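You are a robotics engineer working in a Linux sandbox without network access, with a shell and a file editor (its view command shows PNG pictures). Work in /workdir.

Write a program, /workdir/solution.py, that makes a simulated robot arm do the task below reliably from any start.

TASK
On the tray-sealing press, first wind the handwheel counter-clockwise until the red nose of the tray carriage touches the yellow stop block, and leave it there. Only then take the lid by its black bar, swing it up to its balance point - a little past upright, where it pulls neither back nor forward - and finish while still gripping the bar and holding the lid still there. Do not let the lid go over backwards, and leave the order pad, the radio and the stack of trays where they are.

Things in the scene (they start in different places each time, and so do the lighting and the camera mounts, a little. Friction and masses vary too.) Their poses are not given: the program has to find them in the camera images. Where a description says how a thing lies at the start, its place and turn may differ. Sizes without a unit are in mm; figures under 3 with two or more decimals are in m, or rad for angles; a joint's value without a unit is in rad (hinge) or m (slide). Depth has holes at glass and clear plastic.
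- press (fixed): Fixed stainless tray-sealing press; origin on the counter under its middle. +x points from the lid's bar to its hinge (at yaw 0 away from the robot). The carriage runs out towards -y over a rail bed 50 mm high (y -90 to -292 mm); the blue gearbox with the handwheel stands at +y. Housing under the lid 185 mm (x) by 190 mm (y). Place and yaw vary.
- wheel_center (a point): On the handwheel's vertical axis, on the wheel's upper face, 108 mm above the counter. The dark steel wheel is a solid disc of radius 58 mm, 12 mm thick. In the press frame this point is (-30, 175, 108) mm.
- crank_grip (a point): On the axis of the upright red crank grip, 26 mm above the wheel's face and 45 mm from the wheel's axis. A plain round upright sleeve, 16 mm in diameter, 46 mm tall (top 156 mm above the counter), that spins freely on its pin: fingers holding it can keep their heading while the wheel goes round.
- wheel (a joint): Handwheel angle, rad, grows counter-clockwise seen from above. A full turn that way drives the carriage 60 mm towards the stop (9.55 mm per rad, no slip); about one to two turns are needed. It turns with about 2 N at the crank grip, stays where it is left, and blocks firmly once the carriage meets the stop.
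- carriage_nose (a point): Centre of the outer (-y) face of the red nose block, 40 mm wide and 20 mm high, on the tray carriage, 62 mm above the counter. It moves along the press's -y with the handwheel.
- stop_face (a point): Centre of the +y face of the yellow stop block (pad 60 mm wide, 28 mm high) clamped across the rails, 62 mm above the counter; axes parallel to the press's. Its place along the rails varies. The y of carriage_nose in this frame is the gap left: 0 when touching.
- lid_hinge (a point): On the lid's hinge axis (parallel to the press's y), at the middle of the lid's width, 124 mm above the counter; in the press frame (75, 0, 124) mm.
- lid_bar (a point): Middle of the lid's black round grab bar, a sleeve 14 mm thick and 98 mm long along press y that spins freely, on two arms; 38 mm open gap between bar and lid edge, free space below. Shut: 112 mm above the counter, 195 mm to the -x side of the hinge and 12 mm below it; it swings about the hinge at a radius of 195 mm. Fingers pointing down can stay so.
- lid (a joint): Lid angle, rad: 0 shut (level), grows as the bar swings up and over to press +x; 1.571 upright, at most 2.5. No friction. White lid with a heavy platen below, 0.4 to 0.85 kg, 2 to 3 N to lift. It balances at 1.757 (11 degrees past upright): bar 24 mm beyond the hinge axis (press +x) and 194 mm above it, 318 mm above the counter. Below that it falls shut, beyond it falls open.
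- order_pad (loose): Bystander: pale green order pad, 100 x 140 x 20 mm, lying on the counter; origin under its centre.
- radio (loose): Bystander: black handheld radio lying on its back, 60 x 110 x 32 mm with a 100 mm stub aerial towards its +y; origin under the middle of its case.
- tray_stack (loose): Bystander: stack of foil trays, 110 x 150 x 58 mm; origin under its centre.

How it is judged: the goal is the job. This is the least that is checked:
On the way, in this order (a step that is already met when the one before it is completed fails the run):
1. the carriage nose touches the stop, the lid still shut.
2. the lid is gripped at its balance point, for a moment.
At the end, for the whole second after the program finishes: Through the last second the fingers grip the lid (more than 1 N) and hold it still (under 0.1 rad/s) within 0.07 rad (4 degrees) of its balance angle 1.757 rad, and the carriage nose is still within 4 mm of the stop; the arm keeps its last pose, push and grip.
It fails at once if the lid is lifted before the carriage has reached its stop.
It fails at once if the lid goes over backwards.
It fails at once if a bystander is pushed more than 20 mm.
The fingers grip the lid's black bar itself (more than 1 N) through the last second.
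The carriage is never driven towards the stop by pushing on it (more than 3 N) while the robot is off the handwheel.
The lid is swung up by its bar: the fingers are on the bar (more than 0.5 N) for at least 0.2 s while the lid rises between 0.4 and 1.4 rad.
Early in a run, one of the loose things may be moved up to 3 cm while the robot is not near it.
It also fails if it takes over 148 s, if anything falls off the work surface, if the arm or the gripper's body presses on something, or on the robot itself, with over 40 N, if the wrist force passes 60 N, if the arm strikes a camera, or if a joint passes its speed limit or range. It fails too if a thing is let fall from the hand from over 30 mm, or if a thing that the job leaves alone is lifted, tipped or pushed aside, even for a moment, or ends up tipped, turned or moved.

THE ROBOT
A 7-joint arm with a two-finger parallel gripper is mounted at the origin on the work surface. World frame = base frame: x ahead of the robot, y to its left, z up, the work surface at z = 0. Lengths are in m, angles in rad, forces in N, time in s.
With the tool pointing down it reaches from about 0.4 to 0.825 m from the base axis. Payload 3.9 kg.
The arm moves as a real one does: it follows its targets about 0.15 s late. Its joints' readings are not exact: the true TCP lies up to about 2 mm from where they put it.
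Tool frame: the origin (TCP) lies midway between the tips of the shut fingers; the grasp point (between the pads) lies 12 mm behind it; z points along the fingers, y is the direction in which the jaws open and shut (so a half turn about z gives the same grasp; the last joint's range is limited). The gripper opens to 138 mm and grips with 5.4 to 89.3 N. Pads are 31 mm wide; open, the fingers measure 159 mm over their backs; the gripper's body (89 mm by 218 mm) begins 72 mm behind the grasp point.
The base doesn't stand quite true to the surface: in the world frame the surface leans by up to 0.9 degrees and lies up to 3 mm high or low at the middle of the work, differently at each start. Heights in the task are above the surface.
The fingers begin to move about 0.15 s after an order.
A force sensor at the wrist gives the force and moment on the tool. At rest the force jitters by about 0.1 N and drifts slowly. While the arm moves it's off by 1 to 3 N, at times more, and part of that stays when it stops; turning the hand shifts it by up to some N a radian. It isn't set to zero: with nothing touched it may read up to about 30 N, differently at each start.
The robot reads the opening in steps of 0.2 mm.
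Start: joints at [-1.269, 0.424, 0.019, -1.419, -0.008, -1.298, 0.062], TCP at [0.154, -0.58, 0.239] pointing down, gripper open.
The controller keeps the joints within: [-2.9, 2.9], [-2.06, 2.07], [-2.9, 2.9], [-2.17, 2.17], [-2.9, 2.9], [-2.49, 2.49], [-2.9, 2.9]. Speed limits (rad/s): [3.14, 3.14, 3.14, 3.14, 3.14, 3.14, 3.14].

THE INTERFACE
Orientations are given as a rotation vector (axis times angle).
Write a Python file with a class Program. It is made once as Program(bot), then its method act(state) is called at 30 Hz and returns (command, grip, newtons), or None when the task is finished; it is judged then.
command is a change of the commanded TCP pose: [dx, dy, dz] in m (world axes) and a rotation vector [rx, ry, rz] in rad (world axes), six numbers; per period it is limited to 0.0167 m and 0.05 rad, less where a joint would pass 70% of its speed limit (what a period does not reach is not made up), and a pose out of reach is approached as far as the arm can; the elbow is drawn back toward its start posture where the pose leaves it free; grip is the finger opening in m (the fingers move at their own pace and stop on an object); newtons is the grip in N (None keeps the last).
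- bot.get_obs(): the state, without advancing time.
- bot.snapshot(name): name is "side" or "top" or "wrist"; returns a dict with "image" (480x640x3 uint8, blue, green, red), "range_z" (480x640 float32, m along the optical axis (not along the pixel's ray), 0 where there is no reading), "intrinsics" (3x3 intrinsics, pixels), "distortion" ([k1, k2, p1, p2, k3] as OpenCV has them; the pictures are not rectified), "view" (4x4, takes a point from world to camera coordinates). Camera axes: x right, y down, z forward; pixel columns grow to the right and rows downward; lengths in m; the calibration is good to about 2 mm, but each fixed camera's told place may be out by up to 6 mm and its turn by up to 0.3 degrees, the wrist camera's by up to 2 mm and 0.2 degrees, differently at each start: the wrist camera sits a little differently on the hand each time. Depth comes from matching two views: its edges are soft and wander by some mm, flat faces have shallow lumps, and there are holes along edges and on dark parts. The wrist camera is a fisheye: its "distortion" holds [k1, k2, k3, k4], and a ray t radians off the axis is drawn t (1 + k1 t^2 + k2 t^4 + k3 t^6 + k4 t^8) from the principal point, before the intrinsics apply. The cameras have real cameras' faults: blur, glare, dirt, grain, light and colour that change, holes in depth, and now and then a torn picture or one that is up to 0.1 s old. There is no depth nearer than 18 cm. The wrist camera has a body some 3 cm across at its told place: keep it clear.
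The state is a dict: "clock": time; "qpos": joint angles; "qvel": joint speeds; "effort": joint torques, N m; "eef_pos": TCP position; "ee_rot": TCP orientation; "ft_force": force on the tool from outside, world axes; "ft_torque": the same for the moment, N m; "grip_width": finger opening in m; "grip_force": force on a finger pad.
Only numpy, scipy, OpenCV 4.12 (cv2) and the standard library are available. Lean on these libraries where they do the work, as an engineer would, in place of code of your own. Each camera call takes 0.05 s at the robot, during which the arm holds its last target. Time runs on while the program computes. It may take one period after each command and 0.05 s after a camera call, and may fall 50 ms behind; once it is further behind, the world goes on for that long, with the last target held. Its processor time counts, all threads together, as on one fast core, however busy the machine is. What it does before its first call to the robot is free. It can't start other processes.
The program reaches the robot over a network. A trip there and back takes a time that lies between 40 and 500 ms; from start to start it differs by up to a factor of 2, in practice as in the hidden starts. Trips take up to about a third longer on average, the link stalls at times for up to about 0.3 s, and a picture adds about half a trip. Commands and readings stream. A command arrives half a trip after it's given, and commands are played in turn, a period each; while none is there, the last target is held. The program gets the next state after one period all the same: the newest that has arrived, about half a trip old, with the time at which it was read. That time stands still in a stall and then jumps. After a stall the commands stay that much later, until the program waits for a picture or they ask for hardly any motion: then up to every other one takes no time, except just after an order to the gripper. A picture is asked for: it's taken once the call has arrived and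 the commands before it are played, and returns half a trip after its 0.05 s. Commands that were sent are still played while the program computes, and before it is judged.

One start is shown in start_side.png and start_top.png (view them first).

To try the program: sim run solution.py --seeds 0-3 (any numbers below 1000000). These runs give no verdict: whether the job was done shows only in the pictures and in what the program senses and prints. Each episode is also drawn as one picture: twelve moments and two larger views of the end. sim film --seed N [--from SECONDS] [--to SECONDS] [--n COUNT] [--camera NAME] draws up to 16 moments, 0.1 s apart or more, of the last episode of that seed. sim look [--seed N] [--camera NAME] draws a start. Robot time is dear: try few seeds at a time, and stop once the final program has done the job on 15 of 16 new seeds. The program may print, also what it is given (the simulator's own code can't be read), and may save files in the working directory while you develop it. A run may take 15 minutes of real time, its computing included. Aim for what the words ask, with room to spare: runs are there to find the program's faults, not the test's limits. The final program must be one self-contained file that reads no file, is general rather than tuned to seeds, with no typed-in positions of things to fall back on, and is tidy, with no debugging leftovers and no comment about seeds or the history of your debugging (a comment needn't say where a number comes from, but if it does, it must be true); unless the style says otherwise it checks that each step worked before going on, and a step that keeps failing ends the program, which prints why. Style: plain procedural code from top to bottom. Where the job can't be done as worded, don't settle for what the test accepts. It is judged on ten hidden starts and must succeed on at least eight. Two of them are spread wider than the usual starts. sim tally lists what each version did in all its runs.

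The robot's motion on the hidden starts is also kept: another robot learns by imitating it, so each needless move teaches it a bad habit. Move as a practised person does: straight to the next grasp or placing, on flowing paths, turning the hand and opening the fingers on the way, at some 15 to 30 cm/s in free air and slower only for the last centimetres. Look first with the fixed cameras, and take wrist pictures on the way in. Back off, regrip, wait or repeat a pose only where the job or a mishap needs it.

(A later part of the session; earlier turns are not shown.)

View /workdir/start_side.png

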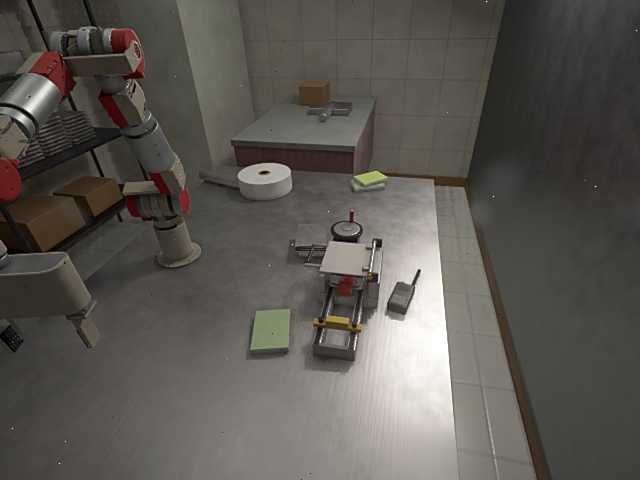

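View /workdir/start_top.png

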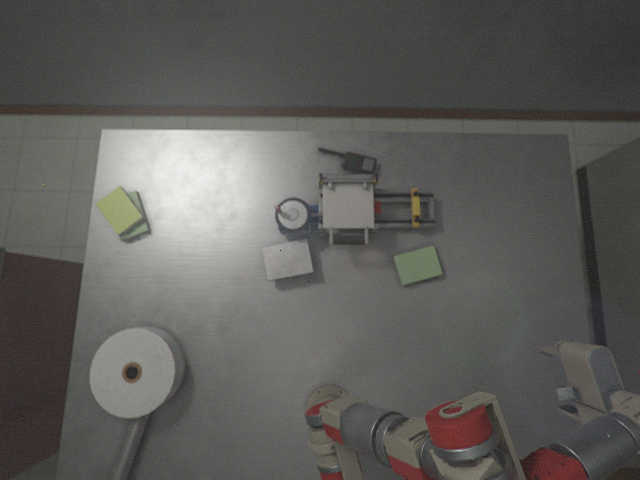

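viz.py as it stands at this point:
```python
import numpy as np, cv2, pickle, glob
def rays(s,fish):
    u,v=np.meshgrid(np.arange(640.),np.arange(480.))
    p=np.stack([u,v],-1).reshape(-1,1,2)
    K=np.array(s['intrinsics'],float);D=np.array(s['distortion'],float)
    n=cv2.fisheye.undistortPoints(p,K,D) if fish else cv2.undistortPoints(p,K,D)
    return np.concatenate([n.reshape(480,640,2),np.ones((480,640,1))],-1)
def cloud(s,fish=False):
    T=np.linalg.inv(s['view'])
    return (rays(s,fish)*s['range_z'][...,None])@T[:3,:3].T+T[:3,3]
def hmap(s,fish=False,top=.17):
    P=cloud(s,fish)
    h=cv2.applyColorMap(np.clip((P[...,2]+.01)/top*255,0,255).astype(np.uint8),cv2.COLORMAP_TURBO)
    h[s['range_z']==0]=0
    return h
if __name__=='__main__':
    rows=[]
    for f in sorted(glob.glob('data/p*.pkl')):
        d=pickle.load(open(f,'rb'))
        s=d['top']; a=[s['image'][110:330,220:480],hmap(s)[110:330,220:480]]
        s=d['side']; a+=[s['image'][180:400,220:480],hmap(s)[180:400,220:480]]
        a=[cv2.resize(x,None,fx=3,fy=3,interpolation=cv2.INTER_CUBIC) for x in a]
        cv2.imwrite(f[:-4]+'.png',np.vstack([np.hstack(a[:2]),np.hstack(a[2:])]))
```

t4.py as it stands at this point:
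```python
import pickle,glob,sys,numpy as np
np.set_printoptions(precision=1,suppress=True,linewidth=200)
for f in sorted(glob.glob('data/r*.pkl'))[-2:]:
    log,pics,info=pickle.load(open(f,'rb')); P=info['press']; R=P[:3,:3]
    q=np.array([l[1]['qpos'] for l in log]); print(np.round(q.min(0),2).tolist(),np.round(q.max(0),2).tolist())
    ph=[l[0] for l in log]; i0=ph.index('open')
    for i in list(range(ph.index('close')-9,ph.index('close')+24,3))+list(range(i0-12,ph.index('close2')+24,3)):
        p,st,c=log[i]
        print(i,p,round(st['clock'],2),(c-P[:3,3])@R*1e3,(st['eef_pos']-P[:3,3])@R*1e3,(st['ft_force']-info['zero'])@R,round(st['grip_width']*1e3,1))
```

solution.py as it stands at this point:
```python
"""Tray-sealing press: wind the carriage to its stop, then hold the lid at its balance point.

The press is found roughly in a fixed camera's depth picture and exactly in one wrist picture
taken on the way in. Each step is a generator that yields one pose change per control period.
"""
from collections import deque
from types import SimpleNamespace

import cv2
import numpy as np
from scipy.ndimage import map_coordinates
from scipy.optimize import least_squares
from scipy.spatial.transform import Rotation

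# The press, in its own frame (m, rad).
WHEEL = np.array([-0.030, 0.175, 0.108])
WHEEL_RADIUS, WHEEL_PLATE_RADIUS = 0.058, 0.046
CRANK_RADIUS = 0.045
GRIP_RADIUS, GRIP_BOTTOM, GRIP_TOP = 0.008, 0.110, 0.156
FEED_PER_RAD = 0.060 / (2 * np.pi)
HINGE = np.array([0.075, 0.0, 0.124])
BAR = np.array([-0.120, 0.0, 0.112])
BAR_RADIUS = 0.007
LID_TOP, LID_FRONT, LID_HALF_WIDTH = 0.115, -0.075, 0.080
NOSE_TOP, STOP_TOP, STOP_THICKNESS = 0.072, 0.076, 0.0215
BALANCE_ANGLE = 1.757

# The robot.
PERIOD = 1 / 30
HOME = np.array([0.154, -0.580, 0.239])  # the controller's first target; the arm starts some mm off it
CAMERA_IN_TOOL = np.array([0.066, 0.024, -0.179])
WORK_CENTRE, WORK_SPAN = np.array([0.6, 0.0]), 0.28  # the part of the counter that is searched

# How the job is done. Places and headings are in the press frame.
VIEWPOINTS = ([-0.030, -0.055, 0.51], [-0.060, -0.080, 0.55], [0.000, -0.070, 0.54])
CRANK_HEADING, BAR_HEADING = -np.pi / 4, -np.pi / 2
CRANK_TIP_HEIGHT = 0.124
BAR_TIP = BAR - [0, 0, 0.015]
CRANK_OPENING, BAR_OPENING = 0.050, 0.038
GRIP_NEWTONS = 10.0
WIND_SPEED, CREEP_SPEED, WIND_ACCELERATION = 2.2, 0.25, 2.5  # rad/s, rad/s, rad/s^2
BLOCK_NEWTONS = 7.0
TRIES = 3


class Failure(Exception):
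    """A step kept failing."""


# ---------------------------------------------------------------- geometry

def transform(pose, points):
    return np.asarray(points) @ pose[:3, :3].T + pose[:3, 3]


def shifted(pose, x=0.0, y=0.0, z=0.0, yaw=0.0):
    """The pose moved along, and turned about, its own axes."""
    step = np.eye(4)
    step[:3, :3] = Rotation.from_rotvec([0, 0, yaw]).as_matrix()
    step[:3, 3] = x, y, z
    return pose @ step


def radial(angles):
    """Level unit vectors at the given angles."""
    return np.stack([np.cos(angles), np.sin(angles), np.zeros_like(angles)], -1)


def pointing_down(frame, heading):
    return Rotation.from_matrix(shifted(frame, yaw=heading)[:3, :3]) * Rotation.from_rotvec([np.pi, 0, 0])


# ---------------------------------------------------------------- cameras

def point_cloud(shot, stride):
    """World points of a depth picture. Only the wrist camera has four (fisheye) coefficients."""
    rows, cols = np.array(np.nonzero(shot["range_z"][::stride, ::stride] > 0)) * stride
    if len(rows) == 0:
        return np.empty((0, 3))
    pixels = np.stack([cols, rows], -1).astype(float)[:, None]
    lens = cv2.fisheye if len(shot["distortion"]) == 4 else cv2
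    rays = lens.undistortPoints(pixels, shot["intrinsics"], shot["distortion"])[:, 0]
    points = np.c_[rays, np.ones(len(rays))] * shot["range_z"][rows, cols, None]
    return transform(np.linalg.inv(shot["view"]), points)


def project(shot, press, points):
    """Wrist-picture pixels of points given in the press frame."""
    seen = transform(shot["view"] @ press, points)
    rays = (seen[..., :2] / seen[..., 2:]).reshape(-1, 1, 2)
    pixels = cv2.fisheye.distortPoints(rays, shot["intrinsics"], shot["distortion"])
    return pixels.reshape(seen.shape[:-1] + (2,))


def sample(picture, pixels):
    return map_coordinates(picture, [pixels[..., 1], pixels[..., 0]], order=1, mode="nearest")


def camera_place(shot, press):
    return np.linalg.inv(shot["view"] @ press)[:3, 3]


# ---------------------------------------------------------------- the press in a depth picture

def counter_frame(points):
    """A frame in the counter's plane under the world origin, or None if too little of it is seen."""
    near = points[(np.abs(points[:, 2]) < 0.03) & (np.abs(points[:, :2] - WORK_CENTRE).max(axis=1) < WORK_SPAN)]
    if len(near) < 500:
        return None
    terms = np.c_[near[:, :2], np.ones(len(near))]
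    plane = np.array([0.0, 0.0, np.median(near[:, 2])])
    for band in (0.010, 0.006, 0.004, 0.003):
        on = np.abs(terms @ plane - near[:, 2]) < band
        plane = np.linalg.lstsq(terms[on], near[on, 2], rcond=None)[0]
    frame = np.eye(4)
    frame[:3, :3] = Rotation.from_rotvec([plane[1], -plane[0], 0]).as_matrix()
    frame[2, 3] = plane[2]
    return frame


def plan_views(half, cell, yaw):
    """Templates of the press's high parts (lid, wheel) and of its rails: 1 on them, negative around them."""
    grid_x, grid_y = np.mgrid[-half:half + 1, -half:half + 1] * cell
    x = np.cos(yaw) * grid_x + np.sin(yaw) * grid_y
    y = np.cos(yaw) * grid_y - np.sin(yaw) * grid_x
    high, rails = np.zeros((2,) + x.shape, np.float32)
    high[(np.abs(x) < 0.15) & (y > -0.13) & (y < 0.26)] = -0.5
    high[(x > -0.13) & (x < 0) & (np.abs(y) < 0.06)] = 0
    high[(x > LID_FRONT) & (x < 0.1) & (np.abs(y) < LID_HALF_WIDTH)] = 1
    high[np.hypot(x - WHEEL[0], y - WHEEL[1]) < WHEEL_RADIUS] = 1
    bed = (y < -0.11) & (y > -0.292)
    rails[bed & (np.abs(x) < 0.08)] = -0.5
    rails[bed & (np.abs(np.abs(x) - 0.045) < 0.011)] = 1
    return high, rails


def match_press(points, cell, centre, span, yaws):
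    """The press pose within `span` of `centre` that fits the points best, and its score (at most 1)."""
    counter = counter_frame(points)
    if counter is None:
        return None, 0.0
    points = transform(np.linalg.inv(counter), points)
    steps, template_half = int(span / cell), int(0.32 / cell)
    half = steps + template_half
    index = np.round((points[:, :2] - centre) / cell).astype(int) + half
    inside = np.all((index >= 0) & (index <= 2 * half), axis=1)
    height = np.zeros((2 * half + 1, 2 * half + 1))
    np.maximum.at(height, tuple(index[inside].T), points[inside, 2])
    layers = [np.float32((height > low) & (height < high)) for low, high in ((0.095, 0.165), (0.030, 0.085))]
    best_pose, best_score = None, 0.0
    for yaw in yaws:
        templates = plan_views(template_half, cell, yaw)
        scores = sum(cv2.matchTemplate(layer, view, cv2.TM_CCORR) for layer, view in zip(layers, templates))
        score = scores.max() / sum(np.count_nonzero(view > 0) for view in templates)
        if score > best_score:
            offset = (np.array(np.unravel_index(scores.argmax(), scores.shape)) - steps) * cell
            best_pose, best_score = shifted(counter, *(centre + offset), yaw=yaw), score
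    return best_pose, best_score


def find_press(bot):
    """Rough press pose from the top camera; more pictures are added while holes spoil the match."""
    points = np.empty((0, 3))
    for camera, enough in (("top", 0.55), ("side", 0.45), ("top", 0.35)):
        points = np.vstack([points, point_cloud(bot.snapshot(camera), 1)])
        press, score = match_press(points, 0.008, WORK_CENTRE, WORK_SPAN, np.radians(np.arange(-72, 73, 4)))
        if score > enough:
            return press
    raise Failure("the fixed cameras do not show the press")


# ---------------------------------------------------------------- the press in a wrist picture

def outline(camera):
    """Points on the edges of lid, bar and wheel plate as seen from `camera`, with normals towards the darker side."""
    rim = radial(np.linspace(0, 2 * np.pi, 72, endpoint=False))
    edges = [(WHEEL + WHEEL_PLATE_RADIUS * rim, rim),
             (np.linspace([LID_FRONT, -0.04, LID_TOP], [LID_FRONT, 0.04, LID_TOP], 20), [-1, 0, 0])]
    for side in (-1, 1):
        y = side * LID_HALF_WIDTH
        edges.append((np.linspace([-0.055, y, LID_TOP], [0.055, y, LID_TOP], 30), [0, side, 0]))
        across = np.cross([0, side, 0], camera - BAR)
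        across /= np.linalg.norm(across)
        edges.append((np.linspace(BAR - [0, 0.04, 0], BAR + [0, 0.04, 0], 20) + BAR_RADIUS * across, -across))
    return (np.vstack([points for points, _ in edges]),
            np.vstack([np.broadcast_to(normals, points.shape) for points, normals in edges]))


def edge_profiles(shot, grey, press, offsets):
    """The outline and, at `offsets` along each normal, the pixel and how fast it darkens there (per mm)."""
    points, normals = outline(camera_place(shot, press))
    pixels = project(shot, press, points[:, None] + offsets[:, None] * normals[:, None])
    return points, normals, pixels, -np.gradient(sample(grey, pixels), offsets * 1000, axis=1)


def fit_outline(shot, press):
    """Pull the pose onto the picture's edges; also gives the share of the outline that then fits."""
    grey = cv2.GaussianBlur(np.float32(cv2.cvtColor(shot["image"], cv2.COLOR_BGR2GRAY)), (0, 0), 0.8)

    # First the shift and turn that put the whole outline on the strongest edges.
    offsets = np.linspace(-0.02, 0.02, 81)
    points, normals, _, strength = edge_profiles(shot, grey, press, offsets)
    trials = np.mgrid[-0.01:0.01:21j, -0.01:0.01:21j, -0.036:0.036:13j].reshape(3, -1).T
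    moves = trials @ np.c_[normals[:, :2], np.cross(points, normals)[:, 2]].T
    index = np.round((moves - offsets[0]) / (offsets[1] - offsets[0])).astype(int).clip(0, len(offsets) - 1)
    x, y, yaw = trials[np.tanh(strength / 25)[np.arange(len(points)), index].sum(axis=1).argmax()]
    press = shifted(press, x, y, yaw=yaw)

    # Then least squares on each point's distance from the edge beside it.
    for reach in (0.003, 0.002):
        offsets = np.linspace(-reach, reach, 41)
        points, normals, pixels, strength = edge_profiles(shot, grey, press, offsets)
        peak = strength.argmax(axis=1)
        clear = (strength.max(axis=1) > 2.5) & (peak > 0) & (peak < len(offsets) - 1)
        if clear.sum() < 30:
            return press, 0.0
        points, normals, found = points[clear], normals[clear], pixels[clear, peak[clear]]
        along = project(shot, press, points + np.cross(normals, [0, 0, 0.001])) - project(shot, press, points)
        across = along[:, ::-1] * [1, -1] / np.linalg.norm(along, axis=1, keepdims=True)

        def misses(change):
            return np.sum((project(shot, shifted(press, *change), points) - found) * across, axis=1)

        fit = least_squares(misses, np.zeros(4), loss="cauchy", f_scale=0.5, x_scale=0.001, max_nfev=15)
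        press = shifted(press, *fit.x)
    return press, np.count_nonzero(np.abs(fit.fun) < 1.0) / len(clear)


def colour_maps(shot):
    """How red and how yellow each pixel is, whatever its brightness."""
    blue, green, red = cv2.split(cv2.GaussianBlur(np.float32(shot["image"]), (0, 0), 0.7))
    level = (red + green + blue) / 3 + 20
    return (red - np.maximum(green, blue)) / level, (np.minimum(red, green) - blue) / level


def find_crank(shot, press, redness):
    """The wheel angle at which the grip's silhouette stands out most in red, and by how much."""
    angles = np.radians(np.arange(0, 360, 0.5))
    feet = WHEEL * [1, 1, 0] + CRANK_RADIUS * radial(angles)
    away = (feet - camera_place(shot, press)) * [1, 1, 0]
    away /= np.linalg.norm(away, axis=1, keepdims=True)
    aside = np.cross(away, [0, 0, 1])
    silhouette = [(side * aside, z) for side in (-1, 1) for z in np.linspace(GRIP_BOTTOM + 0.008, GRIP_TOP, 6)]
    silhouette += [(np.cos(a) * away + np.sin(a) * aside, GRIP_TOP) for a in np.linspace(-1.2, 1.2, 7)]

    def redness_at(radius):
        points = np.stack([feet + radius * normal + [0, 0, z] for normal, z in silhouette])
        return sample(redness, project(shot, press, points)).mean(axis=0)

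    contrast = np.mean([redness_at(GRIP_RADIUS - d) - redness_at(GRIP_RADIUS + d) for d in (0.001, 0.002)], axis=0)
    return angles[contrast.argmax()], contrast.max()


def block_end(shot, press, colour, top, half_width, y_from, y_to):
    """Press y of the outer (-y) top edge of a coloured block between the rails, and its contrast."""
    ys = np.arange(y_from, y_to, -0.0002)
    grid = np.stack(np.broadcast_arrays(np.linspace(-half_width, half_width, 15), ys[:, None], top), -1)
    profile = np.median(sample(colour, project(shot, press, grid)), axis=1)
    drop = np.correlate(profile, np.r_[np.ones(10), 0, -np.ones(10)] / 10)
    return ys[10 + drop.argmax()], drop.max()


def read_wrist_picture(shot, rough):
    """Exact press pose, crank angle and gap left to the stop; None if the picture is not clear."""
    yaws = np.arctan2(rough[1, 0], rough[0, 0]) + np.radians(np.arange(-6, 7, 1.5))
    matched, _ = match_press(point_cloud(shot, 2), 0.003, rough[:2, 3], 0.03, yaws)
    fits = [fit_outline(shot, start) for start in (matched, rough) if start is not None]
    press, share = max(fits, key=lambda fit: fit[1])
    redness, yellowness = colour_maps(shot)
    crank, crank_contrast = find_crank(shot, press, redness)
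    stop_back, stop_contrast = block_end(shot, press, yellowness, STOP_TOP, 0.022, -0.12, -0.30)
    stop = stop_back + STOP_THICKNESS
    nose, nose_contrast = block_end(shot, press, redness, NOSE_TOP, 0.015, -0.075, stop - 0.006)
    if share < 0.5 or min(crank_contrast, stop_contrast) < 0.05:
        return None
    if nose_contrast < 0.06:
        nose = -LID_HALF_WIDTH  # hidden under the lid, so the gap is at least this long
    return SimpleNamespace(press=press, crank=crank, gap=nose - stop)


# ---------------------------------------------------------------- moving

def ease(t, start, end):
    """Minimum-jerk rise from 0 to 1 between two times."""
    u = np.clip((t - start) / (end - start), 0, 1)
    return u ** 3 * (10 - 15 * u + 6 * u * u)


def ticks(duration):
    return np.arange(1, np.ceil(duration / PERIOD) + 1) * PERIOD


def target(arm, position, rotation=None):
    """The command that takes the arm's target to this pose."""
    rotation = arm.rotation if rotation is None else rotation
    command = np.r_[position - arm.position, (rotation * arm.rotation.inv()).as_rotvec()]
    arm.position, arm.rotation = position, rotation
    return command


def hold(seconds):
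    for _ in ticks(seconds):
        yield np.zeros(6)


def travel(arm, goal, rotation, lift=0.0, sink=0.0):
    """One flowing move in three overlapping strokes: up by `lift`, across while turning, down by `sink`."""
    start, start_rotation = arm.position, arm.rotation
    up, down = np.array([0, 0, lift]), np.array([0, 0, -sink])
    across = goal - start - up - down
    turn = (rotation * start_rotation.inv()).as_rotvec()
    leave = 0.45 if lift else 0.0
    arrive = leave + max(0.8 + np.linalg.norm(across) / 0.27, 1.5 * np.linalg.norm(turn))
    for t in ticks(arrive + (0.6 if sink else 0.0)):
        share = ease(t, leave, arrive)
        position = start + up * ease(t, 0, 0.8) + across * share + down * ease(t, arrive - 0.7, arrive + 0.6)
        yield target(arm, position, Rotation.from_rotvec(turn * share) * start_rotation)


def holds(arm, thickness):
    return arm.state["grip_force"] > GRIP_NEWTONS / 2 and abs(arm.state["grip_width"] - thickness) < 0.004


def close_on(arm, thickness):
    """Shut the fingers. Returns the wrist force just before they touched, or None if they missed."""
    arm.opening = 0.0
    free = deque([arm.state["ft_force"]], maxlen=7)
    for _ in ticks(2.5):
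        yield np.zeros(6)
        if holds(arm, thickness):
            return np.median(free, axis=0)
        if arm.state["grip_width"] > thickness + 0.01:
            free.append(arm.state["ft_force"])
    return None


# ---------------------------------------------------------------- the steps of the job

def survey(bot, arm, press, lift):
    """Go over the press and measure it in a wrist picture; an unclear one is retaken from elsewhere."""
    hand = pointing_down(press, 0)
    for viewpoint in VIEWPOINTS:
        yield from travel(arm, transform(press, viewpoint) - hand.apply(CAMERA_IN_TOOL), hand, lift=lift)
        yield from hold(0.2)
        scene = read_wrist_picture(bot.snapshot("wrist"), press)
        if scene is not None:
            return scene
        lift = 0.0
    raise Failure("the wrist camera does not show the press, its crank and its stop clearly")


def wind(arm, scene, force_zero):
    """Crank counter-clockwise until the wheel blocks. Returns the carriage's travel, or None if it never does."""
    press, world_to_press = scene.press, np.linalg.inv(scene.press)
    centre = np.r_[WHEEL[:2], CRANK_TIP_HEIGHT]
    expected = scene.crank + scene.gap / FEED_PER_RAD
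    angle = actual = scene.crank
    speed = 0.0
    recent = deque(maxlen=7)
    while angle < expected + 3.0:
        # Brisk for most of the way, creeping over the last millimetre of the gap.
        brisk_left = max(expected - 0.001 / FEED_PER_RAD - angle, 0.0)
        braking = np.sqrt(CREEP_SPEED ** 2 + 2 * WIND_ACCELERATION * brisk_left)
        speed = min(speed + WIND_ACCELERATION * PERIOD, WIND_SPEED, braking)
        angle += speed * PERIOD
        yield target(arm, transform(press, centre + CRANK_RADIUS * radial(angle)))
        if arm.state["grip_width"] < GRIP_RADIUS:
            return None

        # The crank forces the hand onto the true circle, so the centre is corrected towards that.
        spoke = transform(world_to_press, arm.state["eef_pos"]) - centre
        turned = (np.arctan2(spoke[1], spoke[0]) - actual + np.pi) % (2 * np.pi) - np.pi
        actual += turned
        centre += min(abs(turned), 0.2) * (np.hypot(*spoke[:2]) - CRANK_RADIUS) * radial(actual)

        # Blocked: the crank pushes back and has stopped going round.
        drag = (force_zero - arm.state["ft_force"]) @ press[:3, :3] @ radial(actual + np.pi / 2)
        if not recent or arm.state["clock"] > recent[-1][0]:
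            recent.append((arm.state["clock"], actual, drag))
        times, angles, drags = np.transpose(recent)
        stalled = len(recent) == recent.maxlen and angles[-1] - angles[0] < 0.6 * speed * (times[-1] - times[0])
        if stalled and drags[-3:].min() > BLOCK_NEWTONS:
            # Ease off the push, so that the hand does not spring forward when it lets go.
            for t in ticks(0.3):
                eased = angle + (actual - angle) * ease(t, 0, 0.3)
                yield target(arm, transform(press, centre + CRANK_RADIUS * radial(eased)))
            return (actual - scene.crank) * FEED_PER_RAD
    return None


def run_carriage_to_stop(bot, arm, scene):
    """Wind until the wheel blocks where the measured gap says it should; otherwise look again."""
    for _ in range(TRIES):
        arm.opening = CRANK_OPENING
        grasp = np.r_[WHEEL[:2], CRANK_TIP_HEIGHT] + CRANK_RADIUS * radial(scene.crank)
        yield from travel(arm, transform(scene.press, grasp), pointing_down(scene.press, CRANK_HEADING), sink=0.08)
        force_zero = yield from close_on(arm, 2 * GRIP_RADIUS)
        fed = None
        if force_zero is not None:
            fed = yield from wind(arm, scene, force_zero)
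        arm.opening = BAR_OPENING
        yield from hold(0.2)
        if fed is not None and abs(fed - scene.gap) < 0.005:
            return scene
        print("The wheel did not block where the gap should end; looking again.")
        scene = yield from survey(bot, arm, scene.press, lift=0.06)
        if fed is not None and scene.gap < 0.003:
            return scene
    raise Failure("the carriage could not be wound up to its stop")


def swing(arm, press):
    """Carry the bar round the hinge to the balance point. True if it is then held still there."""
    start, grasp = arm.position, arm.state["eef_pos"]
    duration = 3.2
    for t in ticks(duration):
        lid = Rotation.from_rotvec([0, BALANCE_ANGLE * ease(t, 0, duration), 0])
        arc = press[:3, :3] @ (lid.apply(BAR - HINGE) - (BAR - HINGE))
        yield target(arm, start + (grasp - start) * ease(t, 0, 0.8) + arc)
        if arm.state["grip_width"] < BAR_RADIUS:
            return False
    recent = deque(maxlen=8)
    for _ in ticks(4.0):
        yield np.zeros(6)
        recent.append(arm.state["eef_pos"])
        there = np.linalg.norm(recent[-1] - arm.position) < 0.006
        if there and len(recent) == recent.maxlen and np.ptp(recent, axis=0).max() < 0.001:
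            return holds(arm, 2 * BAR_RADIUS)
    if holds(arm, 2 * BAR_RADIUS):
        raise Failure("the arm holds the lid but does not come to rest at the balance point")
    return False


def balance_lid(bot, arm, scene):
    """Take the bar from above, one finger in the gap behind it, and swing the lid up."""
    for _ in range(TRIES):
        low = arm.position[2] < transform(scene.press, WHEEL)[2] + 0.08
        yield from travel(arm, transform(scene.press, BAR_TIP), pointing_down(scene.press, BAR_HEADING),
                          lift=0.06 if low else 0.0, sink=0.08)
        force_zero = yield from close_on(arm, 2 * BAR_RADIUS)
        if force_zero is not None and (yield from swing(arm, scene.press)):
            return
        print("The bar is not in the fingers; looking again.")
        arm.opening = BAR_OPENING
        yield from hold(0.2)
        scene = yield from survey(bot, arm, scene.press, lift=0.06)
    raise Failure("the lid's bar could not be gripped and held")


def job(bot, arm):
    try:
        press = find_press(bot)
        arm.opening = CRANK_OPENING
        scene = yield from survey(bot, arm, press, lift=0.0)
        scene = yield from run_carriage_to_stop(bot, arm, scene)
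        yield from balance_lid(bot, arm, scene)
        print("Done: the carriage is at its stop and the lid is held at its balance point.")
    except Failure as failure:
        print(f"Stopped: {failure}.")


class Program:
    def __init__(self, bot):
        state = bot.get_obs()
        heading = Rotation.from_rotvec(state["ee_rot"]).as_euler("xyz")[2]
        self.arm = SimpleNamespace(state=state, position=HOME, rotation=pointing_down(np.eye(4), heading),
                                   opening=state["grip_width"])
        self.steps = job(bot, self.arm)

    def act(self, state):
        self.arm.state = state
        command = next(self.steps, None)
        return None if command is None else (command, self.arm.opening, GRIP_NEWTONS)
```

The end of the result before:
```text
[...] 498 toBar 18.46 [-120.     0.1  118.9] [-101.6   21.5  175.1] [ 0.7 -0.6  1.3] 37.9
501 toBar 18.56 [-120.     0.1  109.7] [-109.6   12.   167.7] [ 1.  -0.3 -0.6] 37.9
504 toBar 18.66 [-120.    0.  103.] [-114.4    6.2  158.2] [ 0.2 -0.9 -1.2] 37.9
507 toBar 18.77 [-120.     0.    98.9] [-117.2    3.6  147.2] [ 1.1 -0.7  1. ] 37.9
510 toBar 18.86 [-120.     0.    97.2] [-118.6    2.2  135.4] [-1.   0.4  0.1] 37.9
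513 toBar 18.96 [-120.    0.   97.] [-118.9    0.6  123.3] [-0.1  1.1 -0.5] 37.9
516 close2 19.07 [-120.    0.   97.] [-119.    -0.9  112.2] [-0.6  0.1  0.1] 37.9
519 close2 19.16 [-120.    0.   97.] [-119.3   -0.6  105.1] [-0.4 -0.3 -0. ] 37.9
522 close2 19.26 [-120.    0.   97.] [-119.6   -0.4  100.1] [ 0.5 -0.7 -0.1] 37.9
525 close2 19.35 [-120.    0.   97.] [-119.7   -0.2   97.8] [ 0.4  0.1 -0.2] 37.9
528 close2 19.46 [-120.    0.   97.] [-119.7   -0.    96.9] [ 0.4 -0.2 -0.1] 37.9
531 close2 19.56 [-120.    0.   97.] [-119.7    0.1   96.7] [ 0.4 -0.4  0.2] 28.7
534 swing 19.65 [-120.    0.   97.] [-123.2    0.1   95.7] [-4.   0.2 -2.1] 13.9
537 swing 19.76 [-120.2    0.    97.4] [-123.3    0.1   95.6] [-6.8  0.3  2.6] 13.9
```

```bash
cd /workdir; python3 - <<'E'
s=open('solution.py').read()
def rep(a,b):
    global s
    assert s.count(a)==1,a
    s=s.replace(a,b)
a=s.index('def ease('); b=s.index('def target(')
s=s[:a]+'''def ticks(duration):
    return (np.arange(np.ceil(duration / PERIOD)) + 0.5) * PERIOD


def stroke(times, start, end):
    """Progress from 0 to 1 between two times, at a steady speed between smooth ramps."""
    ramp = min(RAMP_TIME, (end - start) / 2)
    speed = 1 - np.cos(np.pi * np.clip(np.minimum(times - start, end - times) / ramp, 0, 1))
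    return np.cumsum(speed) / speed.sum()


'''+s[b:]
a=s.index('def travel('); b=s.index('def holds(')
s=s[:a]+'''def travel(arm, goal, rotation, opening, sink=0.0):
    """One flowing move in overlapping strokes: up out of the press if need be, across while turning,
    and down by `sink`. The fingers take their new opening on the way."""
    start, start_rotation = arm.position, arm.rotation
    lift = max(CLEAR_HEIGHT - start[2], 0.0)
    up, down = np.array([0, 0, lift]), np.array([0, 0, -sink])
    across = goal - start - up - down
    turn = (rotation * start_rotation.inv()).as_rotvec()
    leave = 0.45 if lift else 0.0
    arrive = leave + max(RAMP_TIME + np.linalg.norm(across) / TRAVEL_SPEED, 1.5 * np.linalg.norm(turn))
    times = ticks(arrive + (0.6 if sink else 0.0))
    strokes = stroke(times, 0, 0.8), stroke(times, leave, arrive), stroke(times, arrive - 0.7, arrive + 0.6)
    for t, risen, crossed, sunk in zip(times, *strokes):
        if t > leave + 0.3:
            arm.opening = opening
        yield target(arm, start + up * risen + across * crossed + down * sunk,
                     Rotation.from_rotvec(turn * crossed) * start_rotation)


'''+s[b:]
rep('''BAR_TIP = BAR - [0, 0, 0.015]
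CRANK_OPENING, BAR_OPENING = 0.050, 0.038
''','''BAR_DEPTH = 0.015  # of the bar's axis behind the fingertips
CLEAR_HEIGHT = 0.185  # fingertips pass over the whole press
CRANK_OPENING, BAR_OPENING, RELEASE_OPENING = 0.050, 0.038, 0.066
TRAVEL_SPEED, RAMP_TIME, SWING_TIME = 0.28, 0.9, 3.0  # m/s, s, s
''')
rep('''CAMERA_IN_TOOL =''','''NEAR_REACH, HAND_LENGTH = 0.42, 0.35  # nearer than this the hand leans, to spare the elbow's range
CAMERA_IN_TOOL =''')
rep('''    if share < 0.5 or min(crank_contrast, stop_contrast) < 0.05:
        return None
    if nose_contrast < 0.06:
        nose = -LID_HALF_WIDTH  # hidden under the lid, so the gap is at least this long
''','''    if share < 0.5 or min(crank_contrast, stop_contrast, nose_contrast) < 0.05:
        return None
''')
a=s.index('def survey('); b=s.index('def wind(')
s=s[:a]+'''def survey(bot, arm, press):
    """Go over the press and measure it in a wrist picture; an unclear one is retaken from elsewhere."""
    hand = pointing_down(press, 0)
    for viewpoint in VIEWPOINTS:
        yield from travel(arm, transform(press, viewpoint) - hand.apply(CAMERA_IN_TOOL), hand, CRANK_OPENING)
        yield from hold(0.2)
        scene = read_wrist_picture(bot.snapshot("wrist"), press)
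        state = bot.get_obs()
        if np.linalg.norm(state["eef_pos"] - arm.position) > 0.015:
            # Part of a move was not reached: count on from where the arm comes to rest.
            yield from hold(1.5)
            arm.position, arm.rotation = arm.state["eef_pos"], Rotation.from_rotvec(arm.state["ee_rot"])
        if scene is not None:
            return scene
    raise Failure("the wrist camera does not show the press, its crank, nose and stop clearly")


'''+s[b:]
rep('''            for t in ticks(0.3):
                eased = angle + (actual - angle) * ease(t, 0, 0.3)
''','''            for eased in angle + (actual - angle) * stroke(ticks(0.3), 0, 0.3):
''')
rep('''        arm.opening = CRANK_OPENING
        grasp = np.r_[WHEEL[:2], CRANK_TIP_HEIGHT] + CRANK_RADIUS * radial(scene.crank)
        yield from travel(arm, transform(scene.press, grasp), pointing_down(scene.press, CRANK_HEADING), sink=0.08)
''','''        tip = transform(scene.press, np.r_[WHEEL[:2], CRANK_TIP_HEIGHT] + CRANK_RADIUS * radial(scene.crank))
        yield from travel(arm, tip, pointing_down(scene.press, CRANK_HEADING), CRANK_OPENING, sink=0.08)
''')
rep('''        arm.opening = BAR_OPENING
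        yield from hold(0.2)
        if fed''','''        arm.opening = RELEASE_OPENING
        yield from hold(0.2)
        if fed''')
s=s.replace(', lift=0.06)',')').replace(', lift=0.0)',')')
rep('''    duration = 3.2
    for t in ticks(duration):
        lid = Rotation.from_rotvec([0, BALANCE_ANGLE * ease(t, 0, duration), 0])
''','''    times = ticks(SWING_TIME)
    for swung, centred in zip(stroke(times, 0, SWING_TIME), stroke(times, 0, 0.6)):
        lid = Rotation.from_rotvec([0, BALANCE_ANGLE * swung, 0])
''')
rep("ease(t, 0, 0.8) + arc","centred + arc")
rep('''        low = arm.position[2] < transform(scene.press, WHEEL)[2] + 0.08
        yield from travel(arm, transform(scene.press, BAR_TIP), pointing_down(scene.press, BAR_HEADING),
                          lift=0.06 if low else 0.0, sink=0.08)
''','''        bar = transform(scene.press, BAR)
        lean = np.clip((NEAR_REACH - np.hypot(*bar[:2])) / HAND_LENGTH, 0, 0.15)
        hand = Rotation.from_rotvec(lean * scene.press[:3, 1]) * pointing_down(scene.press, BAR_HEADING)
        yield from travel(arm, bar + hand.apply([0, 0, BAR_DEPTH]), hand, BAR_OPENING, sink=0.08)
''')
rep('''        arm.opening = CRANK_OPENING
        scene = yield''','''        scene = yield''')
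open('solution.py','w').write(s)
E
cat > fault.py <<'E'

NEAR_REACH=0.6
_n=dict(read=0,close=0)
_r0=read_wrist_picture
def read_wrist_picture(*a):
    r=_r0(*a); _n['read']+=1
    if _n['read']==1: return None
    if _n['read']==2: r.gap-=.008
    return r
_c0=close_on
def close_on(arm,t):
    r=yield from _c0(arm,t)
    if t<.015:
        _n['close']+=1
        if _n['close']==1: return None
    return r
E
cat solution.py devtail.py fault.py > expf.py; sim run expf.py --seeds 9;  cat solution.py devtail.py > exp.py; sim run exp.py --seeds 6-8; python3 plot.py
```

```text
seed 9: ran (30.22 s, 0.41 s of it while the program computed)
  peaks (forces smoothed over 0.04 s; joint_speed as a share of its limit): {'wrist_N': 16.57, 'joint_speed': 0.39}
  printed:
    match 0.61 | match 0.86 | fit 0.84 | fit 0.89 | crank 1 0.09 | blk -0.2028 0.16 | blk -0.0970 0.23
    press [ 0.6444 -0.0243 -0.0032] yaw 8.1 gap 0.0843
    match 0.83 | fit 0.92 | fit 0.91 | crank 2 0.09 | blk -0.2014 0.15 | blk -0.0964 0.22
    press [ 0.6439 -0.0256 -0.002 ] yaw 8.1 gap 0.0835
    grasp off [ 1.2  2.  -0.4] w 0.0157
    fed-gap 8.59
    The wheel did not block where the gap should end; looking again.
    match 0.82 | fit 0.81 | fit 0.80 | crank 148 0.03 | blk -0.2026 0.16 | blk -0.1812 0.27
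    match 0.80 | fit 0.94 | fit 0.95 | crank 148 0.04 | blk -0.2024 0.16 | blk -0.1810 0.27
    match 0.81 | fit 0.84 | fit 0.83 | crank 146 0.02 | blk -0.2030 0.15 | blk -0.1814 0.26
    Stopped: the wrist camera does not show the press, its crank, nose and stop clearly.
    data/r1799223608_6993.pkl
seed 9 drawn, picture: /workdir/pics/film_9_9.png
1 run
seed 6: ran (24.8 s, 0.23 s of it while the program computed)
  peaks (forces smoothed over 0.04 s; joint_speed as a share of its limit): {'wrist_N': 18.25, 'joint_speed': 0.38}
  printed:
    match 0.83 | match 0.88 | fit 0.92 | fit 0.93 | crank 78 0.24 | blk -0.2168 0.16 | blk -0.1092 0.28
    press [0.5765 0.0337 0.0023] yaw -3.3 gap 0.0861
    grasp off [ 0.9  1.4 -0.5] w 0.0158
    fed-gap -0.66
    grasp off [-0.8  2.  -0.8] w 0.0137
    end off [ 0.7 -1.1 -0.5] vs vision [-0.1  0.9 -1.4]
    Done: the carriage is at its stop and the lid is held at its balance point.
    data/r1799223629_7917.pkl
seed 7: ran (24.9 s, 0.19 s of it while the program computed)
  peaks (forces smoothed over 0.04 s; joint_speed as a share of its limit): {'wrist_N': 17.55, 'joint_speed': 0.34}
  printed:
    match 0.86 | match 0.88 | fit 0.88 | fit 0.86 | crank 91 0.26 | blk -0.2040 0.22 | blk -0.1118 0.31
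    press [0.5741 0.1604 0.0033] yaw -7.4 gap 0.0707
    grasp off [ 0.3  0.6 -0.6] w 0.0158
    fed-gap 0.52
    grasp off [-1.   0.5 -0.7] w 0.0151
    end off [-0.  -3.  -1.1] vs vision [-1.  -2.5 -1.8]
    Done: the carriage is at its stop and the lid is held at its balance point.
    data/r1799223628_7921.pkl
seed 8: ran (24.01 s, 0.21 s of it while the program computed)
  peaks (forces smoothed over 0.04 s; joint_speed as a share of its limit): {'wrist_N': 21.62, 'joint_speed': 0.39}
  printed:
    match 0.83 | match 0.88 | fit 0.89 | fit 0.92 | crank 12 0.26 | blk -0.2302 0.16 | blk -0.0982 0.35
    press [ 0.5544  0.1005 -0.0023] yaw 8.2 gap 0.1105
    grasp off [ 1.3  1.  -0.7] w 0.0158
    fed-gap -1.85
    grasp off [ 0.1  0.2 -0.3] w 0.0137
    end off [-0.2  0.4  0. ] vs vision [-0.1  0.6 -0.4]
    Done: the carriage is at its stop and the lid is held at its balance point.
    data/r1799223629_7919.pkl
seed 6 drawn, picture: /workdir/pics/film_12_6.png
seed 7 drawn, picture: /workdir/pics/film_12_7.png
seed 8 drawn, picture: /workdir/pics/film_12_8.png
3 run
['data/r1799223629_7917.pkl', 'data/r1799223629_7919.pkl']
```

```bash
cd /workdir; python3 - <<'E'
import pickle,cv2,numpy as np
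from solution import *
log,pics,info=pickle.load(open('data/r1799223608_6993.pkl','rb'))
rows=[]
for p in (pics[1],pics[3],pics[4]):
    r,y=colour_maps(p)
    c=project(p,info['press'],np.array([WHEEL]))[0].astype(int)
    x0=max(c[0]-85,0); s=np.s_[c[1]-85:c[1]+85,x0:x0+170]
    z=lambda a:cv2.resize(a,(450,450),interpolation=cv2.INTER_CUBIC)
    import viz
    rows.append(np.hstack([cv2.resize(p['image'],(600,450)),z(p['image'][s]),z(cv2.cvtColor(np.clip(r[s]*600+100,0,255).astype(np.uint8),8)),z(viz.hmap(p,True)[s])]))
cv2.imwrite('m2.png',np.vstack(rows))
E
```

View /workdir/m2.png

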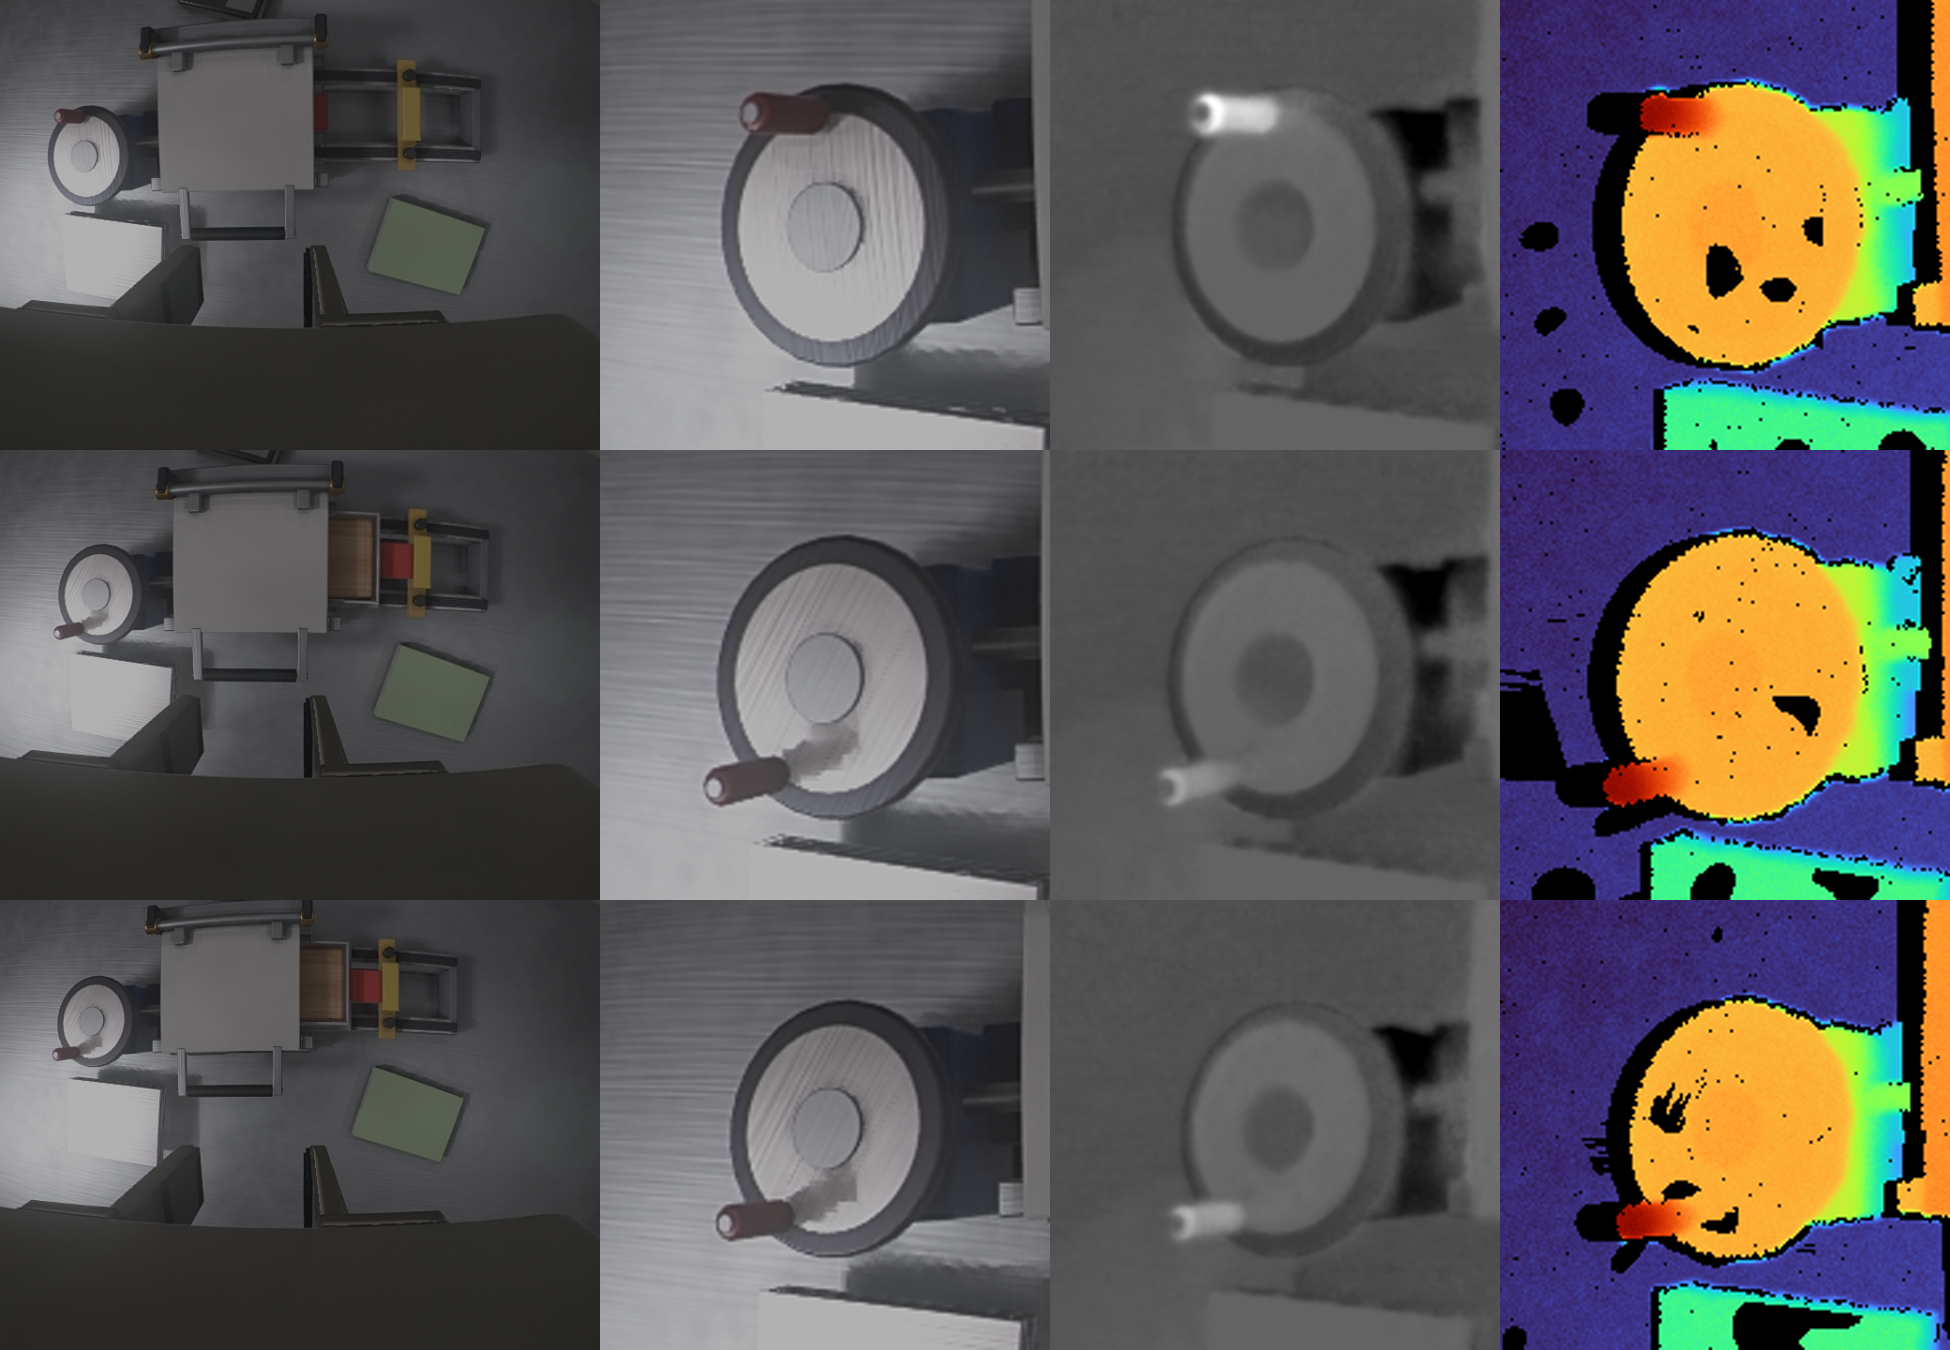

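```bash
cd /workdir; python3 - <<'E'
s=open('solution.py').read()
def rep(a,b):
    global s
    assert s.count(a)==1,a
    s=s.replace(a,b)
rep('''most in red, and by how much."""''','''most in red, and how many times more
    than anywhere else round the wheel."""''')
rep('''    return angles[contrast.argmax()], contrast.max()
''','''    best = angles[contrast.argmax()]
    elsewhere = contrast[np.cos(angles - best) < np.cos(0.7)].max()
    return best, contrast.max() / max(elsewhere, 0.005)
''')
rep('''    return ys[10 + drop.argmax()], drop.max()
''','''    # The outermost strong drop: the tray's contents, further in, are coloured too.
    peaks, _ = find_peaks(drop, height=max(drop.max() / 2, 0.0), distance=25)
    return (ys[10 + peaks[-1]], drop[peaks[-1]]) if len(peaks) else (y_to, 0.0)
''')
rep("from scipy.spatial","from scipy.signal import find_peaks\nfrom scipy.spatial")
rep("crank, crank_contrast =","crank, crank_lead =")
rep("min(crank_contrast, stop_contrast, nose_contrast) < 0.05","crank_lead < 1.8 or min(stop_contrast, nose_contrast) < 0.035")
open('solution.py','w').write(s)
E
cat > t5.py <<'E'
import pickle,glob,sys
exec(open('solution.py').read()+open('devtail.py').read())
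for f in sorted(glob.glob('data/r*.pkl')):
    log,pics,info=pickle.load(open(f,'rb'))
    for p in pics:
        if len(p['distortion'])==4: 
            r=read_wrist_picture(p,shifted(info['press'],.006,-.007,.003,.03)); 
            if r is None: print('NONE')
E
python3 t5.py | grep -v ^press
```

```text
match 0.87 | fit 0.89 | fit 0.89 | crank 64 15.40 | blk -0.2270 0.17 | blk -0.1066 0.22
match 0.84 | fit 0.91 | fit 0.91 | crank 63 39.24 | blk -0.2014 0.15 | blk -0.1060 0.32
match 0.88 | fit 0.90 | fit 0.97 | crank 64 19.61 | blk -0.2292 0.17 | blk -0.1076 0.23
match 0.88 | fit 0.82 | fit 0.83 | crank 4 5.91 | blk -0.2290 0.18 | blk -0.0972 0.29
match 0.86 | fit 0.85 | fit 0.89 | crank 1 4.89 | blk -0.2028 0.16 | blk -0.0970 0.23
match 0.84 | fit 0.91 | fit 0.90 | crank 1 5.88 | blk -0.2014 0.15 | blk -0.0964 0.22
match 0.83 | fit 0.79 | fit 0.82 | crank 147 1.95 | blk -0.2040 0.15 | blk -0.1822 0.26
match 0.81 | fit 0.94 | fit 0.93 | crank 148 2.64 | blk -0.2024 0.16 | blk -0.1810 0.27
match 0.83 | fit 0.84 | fit 0.86 | crank 148 1.26 | blk -0.2040 0.15 | blk -0.1824 0.26
NONE
match 0.88 | fit 0.86 | fit 0.89 | crank 91 9.04 | blk -0.2040 0.22 | blk -0.1118 0.31
match 0.89 | fit 0.90 | fit 0.94 | crank 78 21.21 | blk -0.2170 0.16 | blk -0.1092 0.28
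match 0.87 | fit 0.90 | fit 0.94 | crank 12 3.31 | blk -0.2300 0.16 | blk -0.0982 0.35
```

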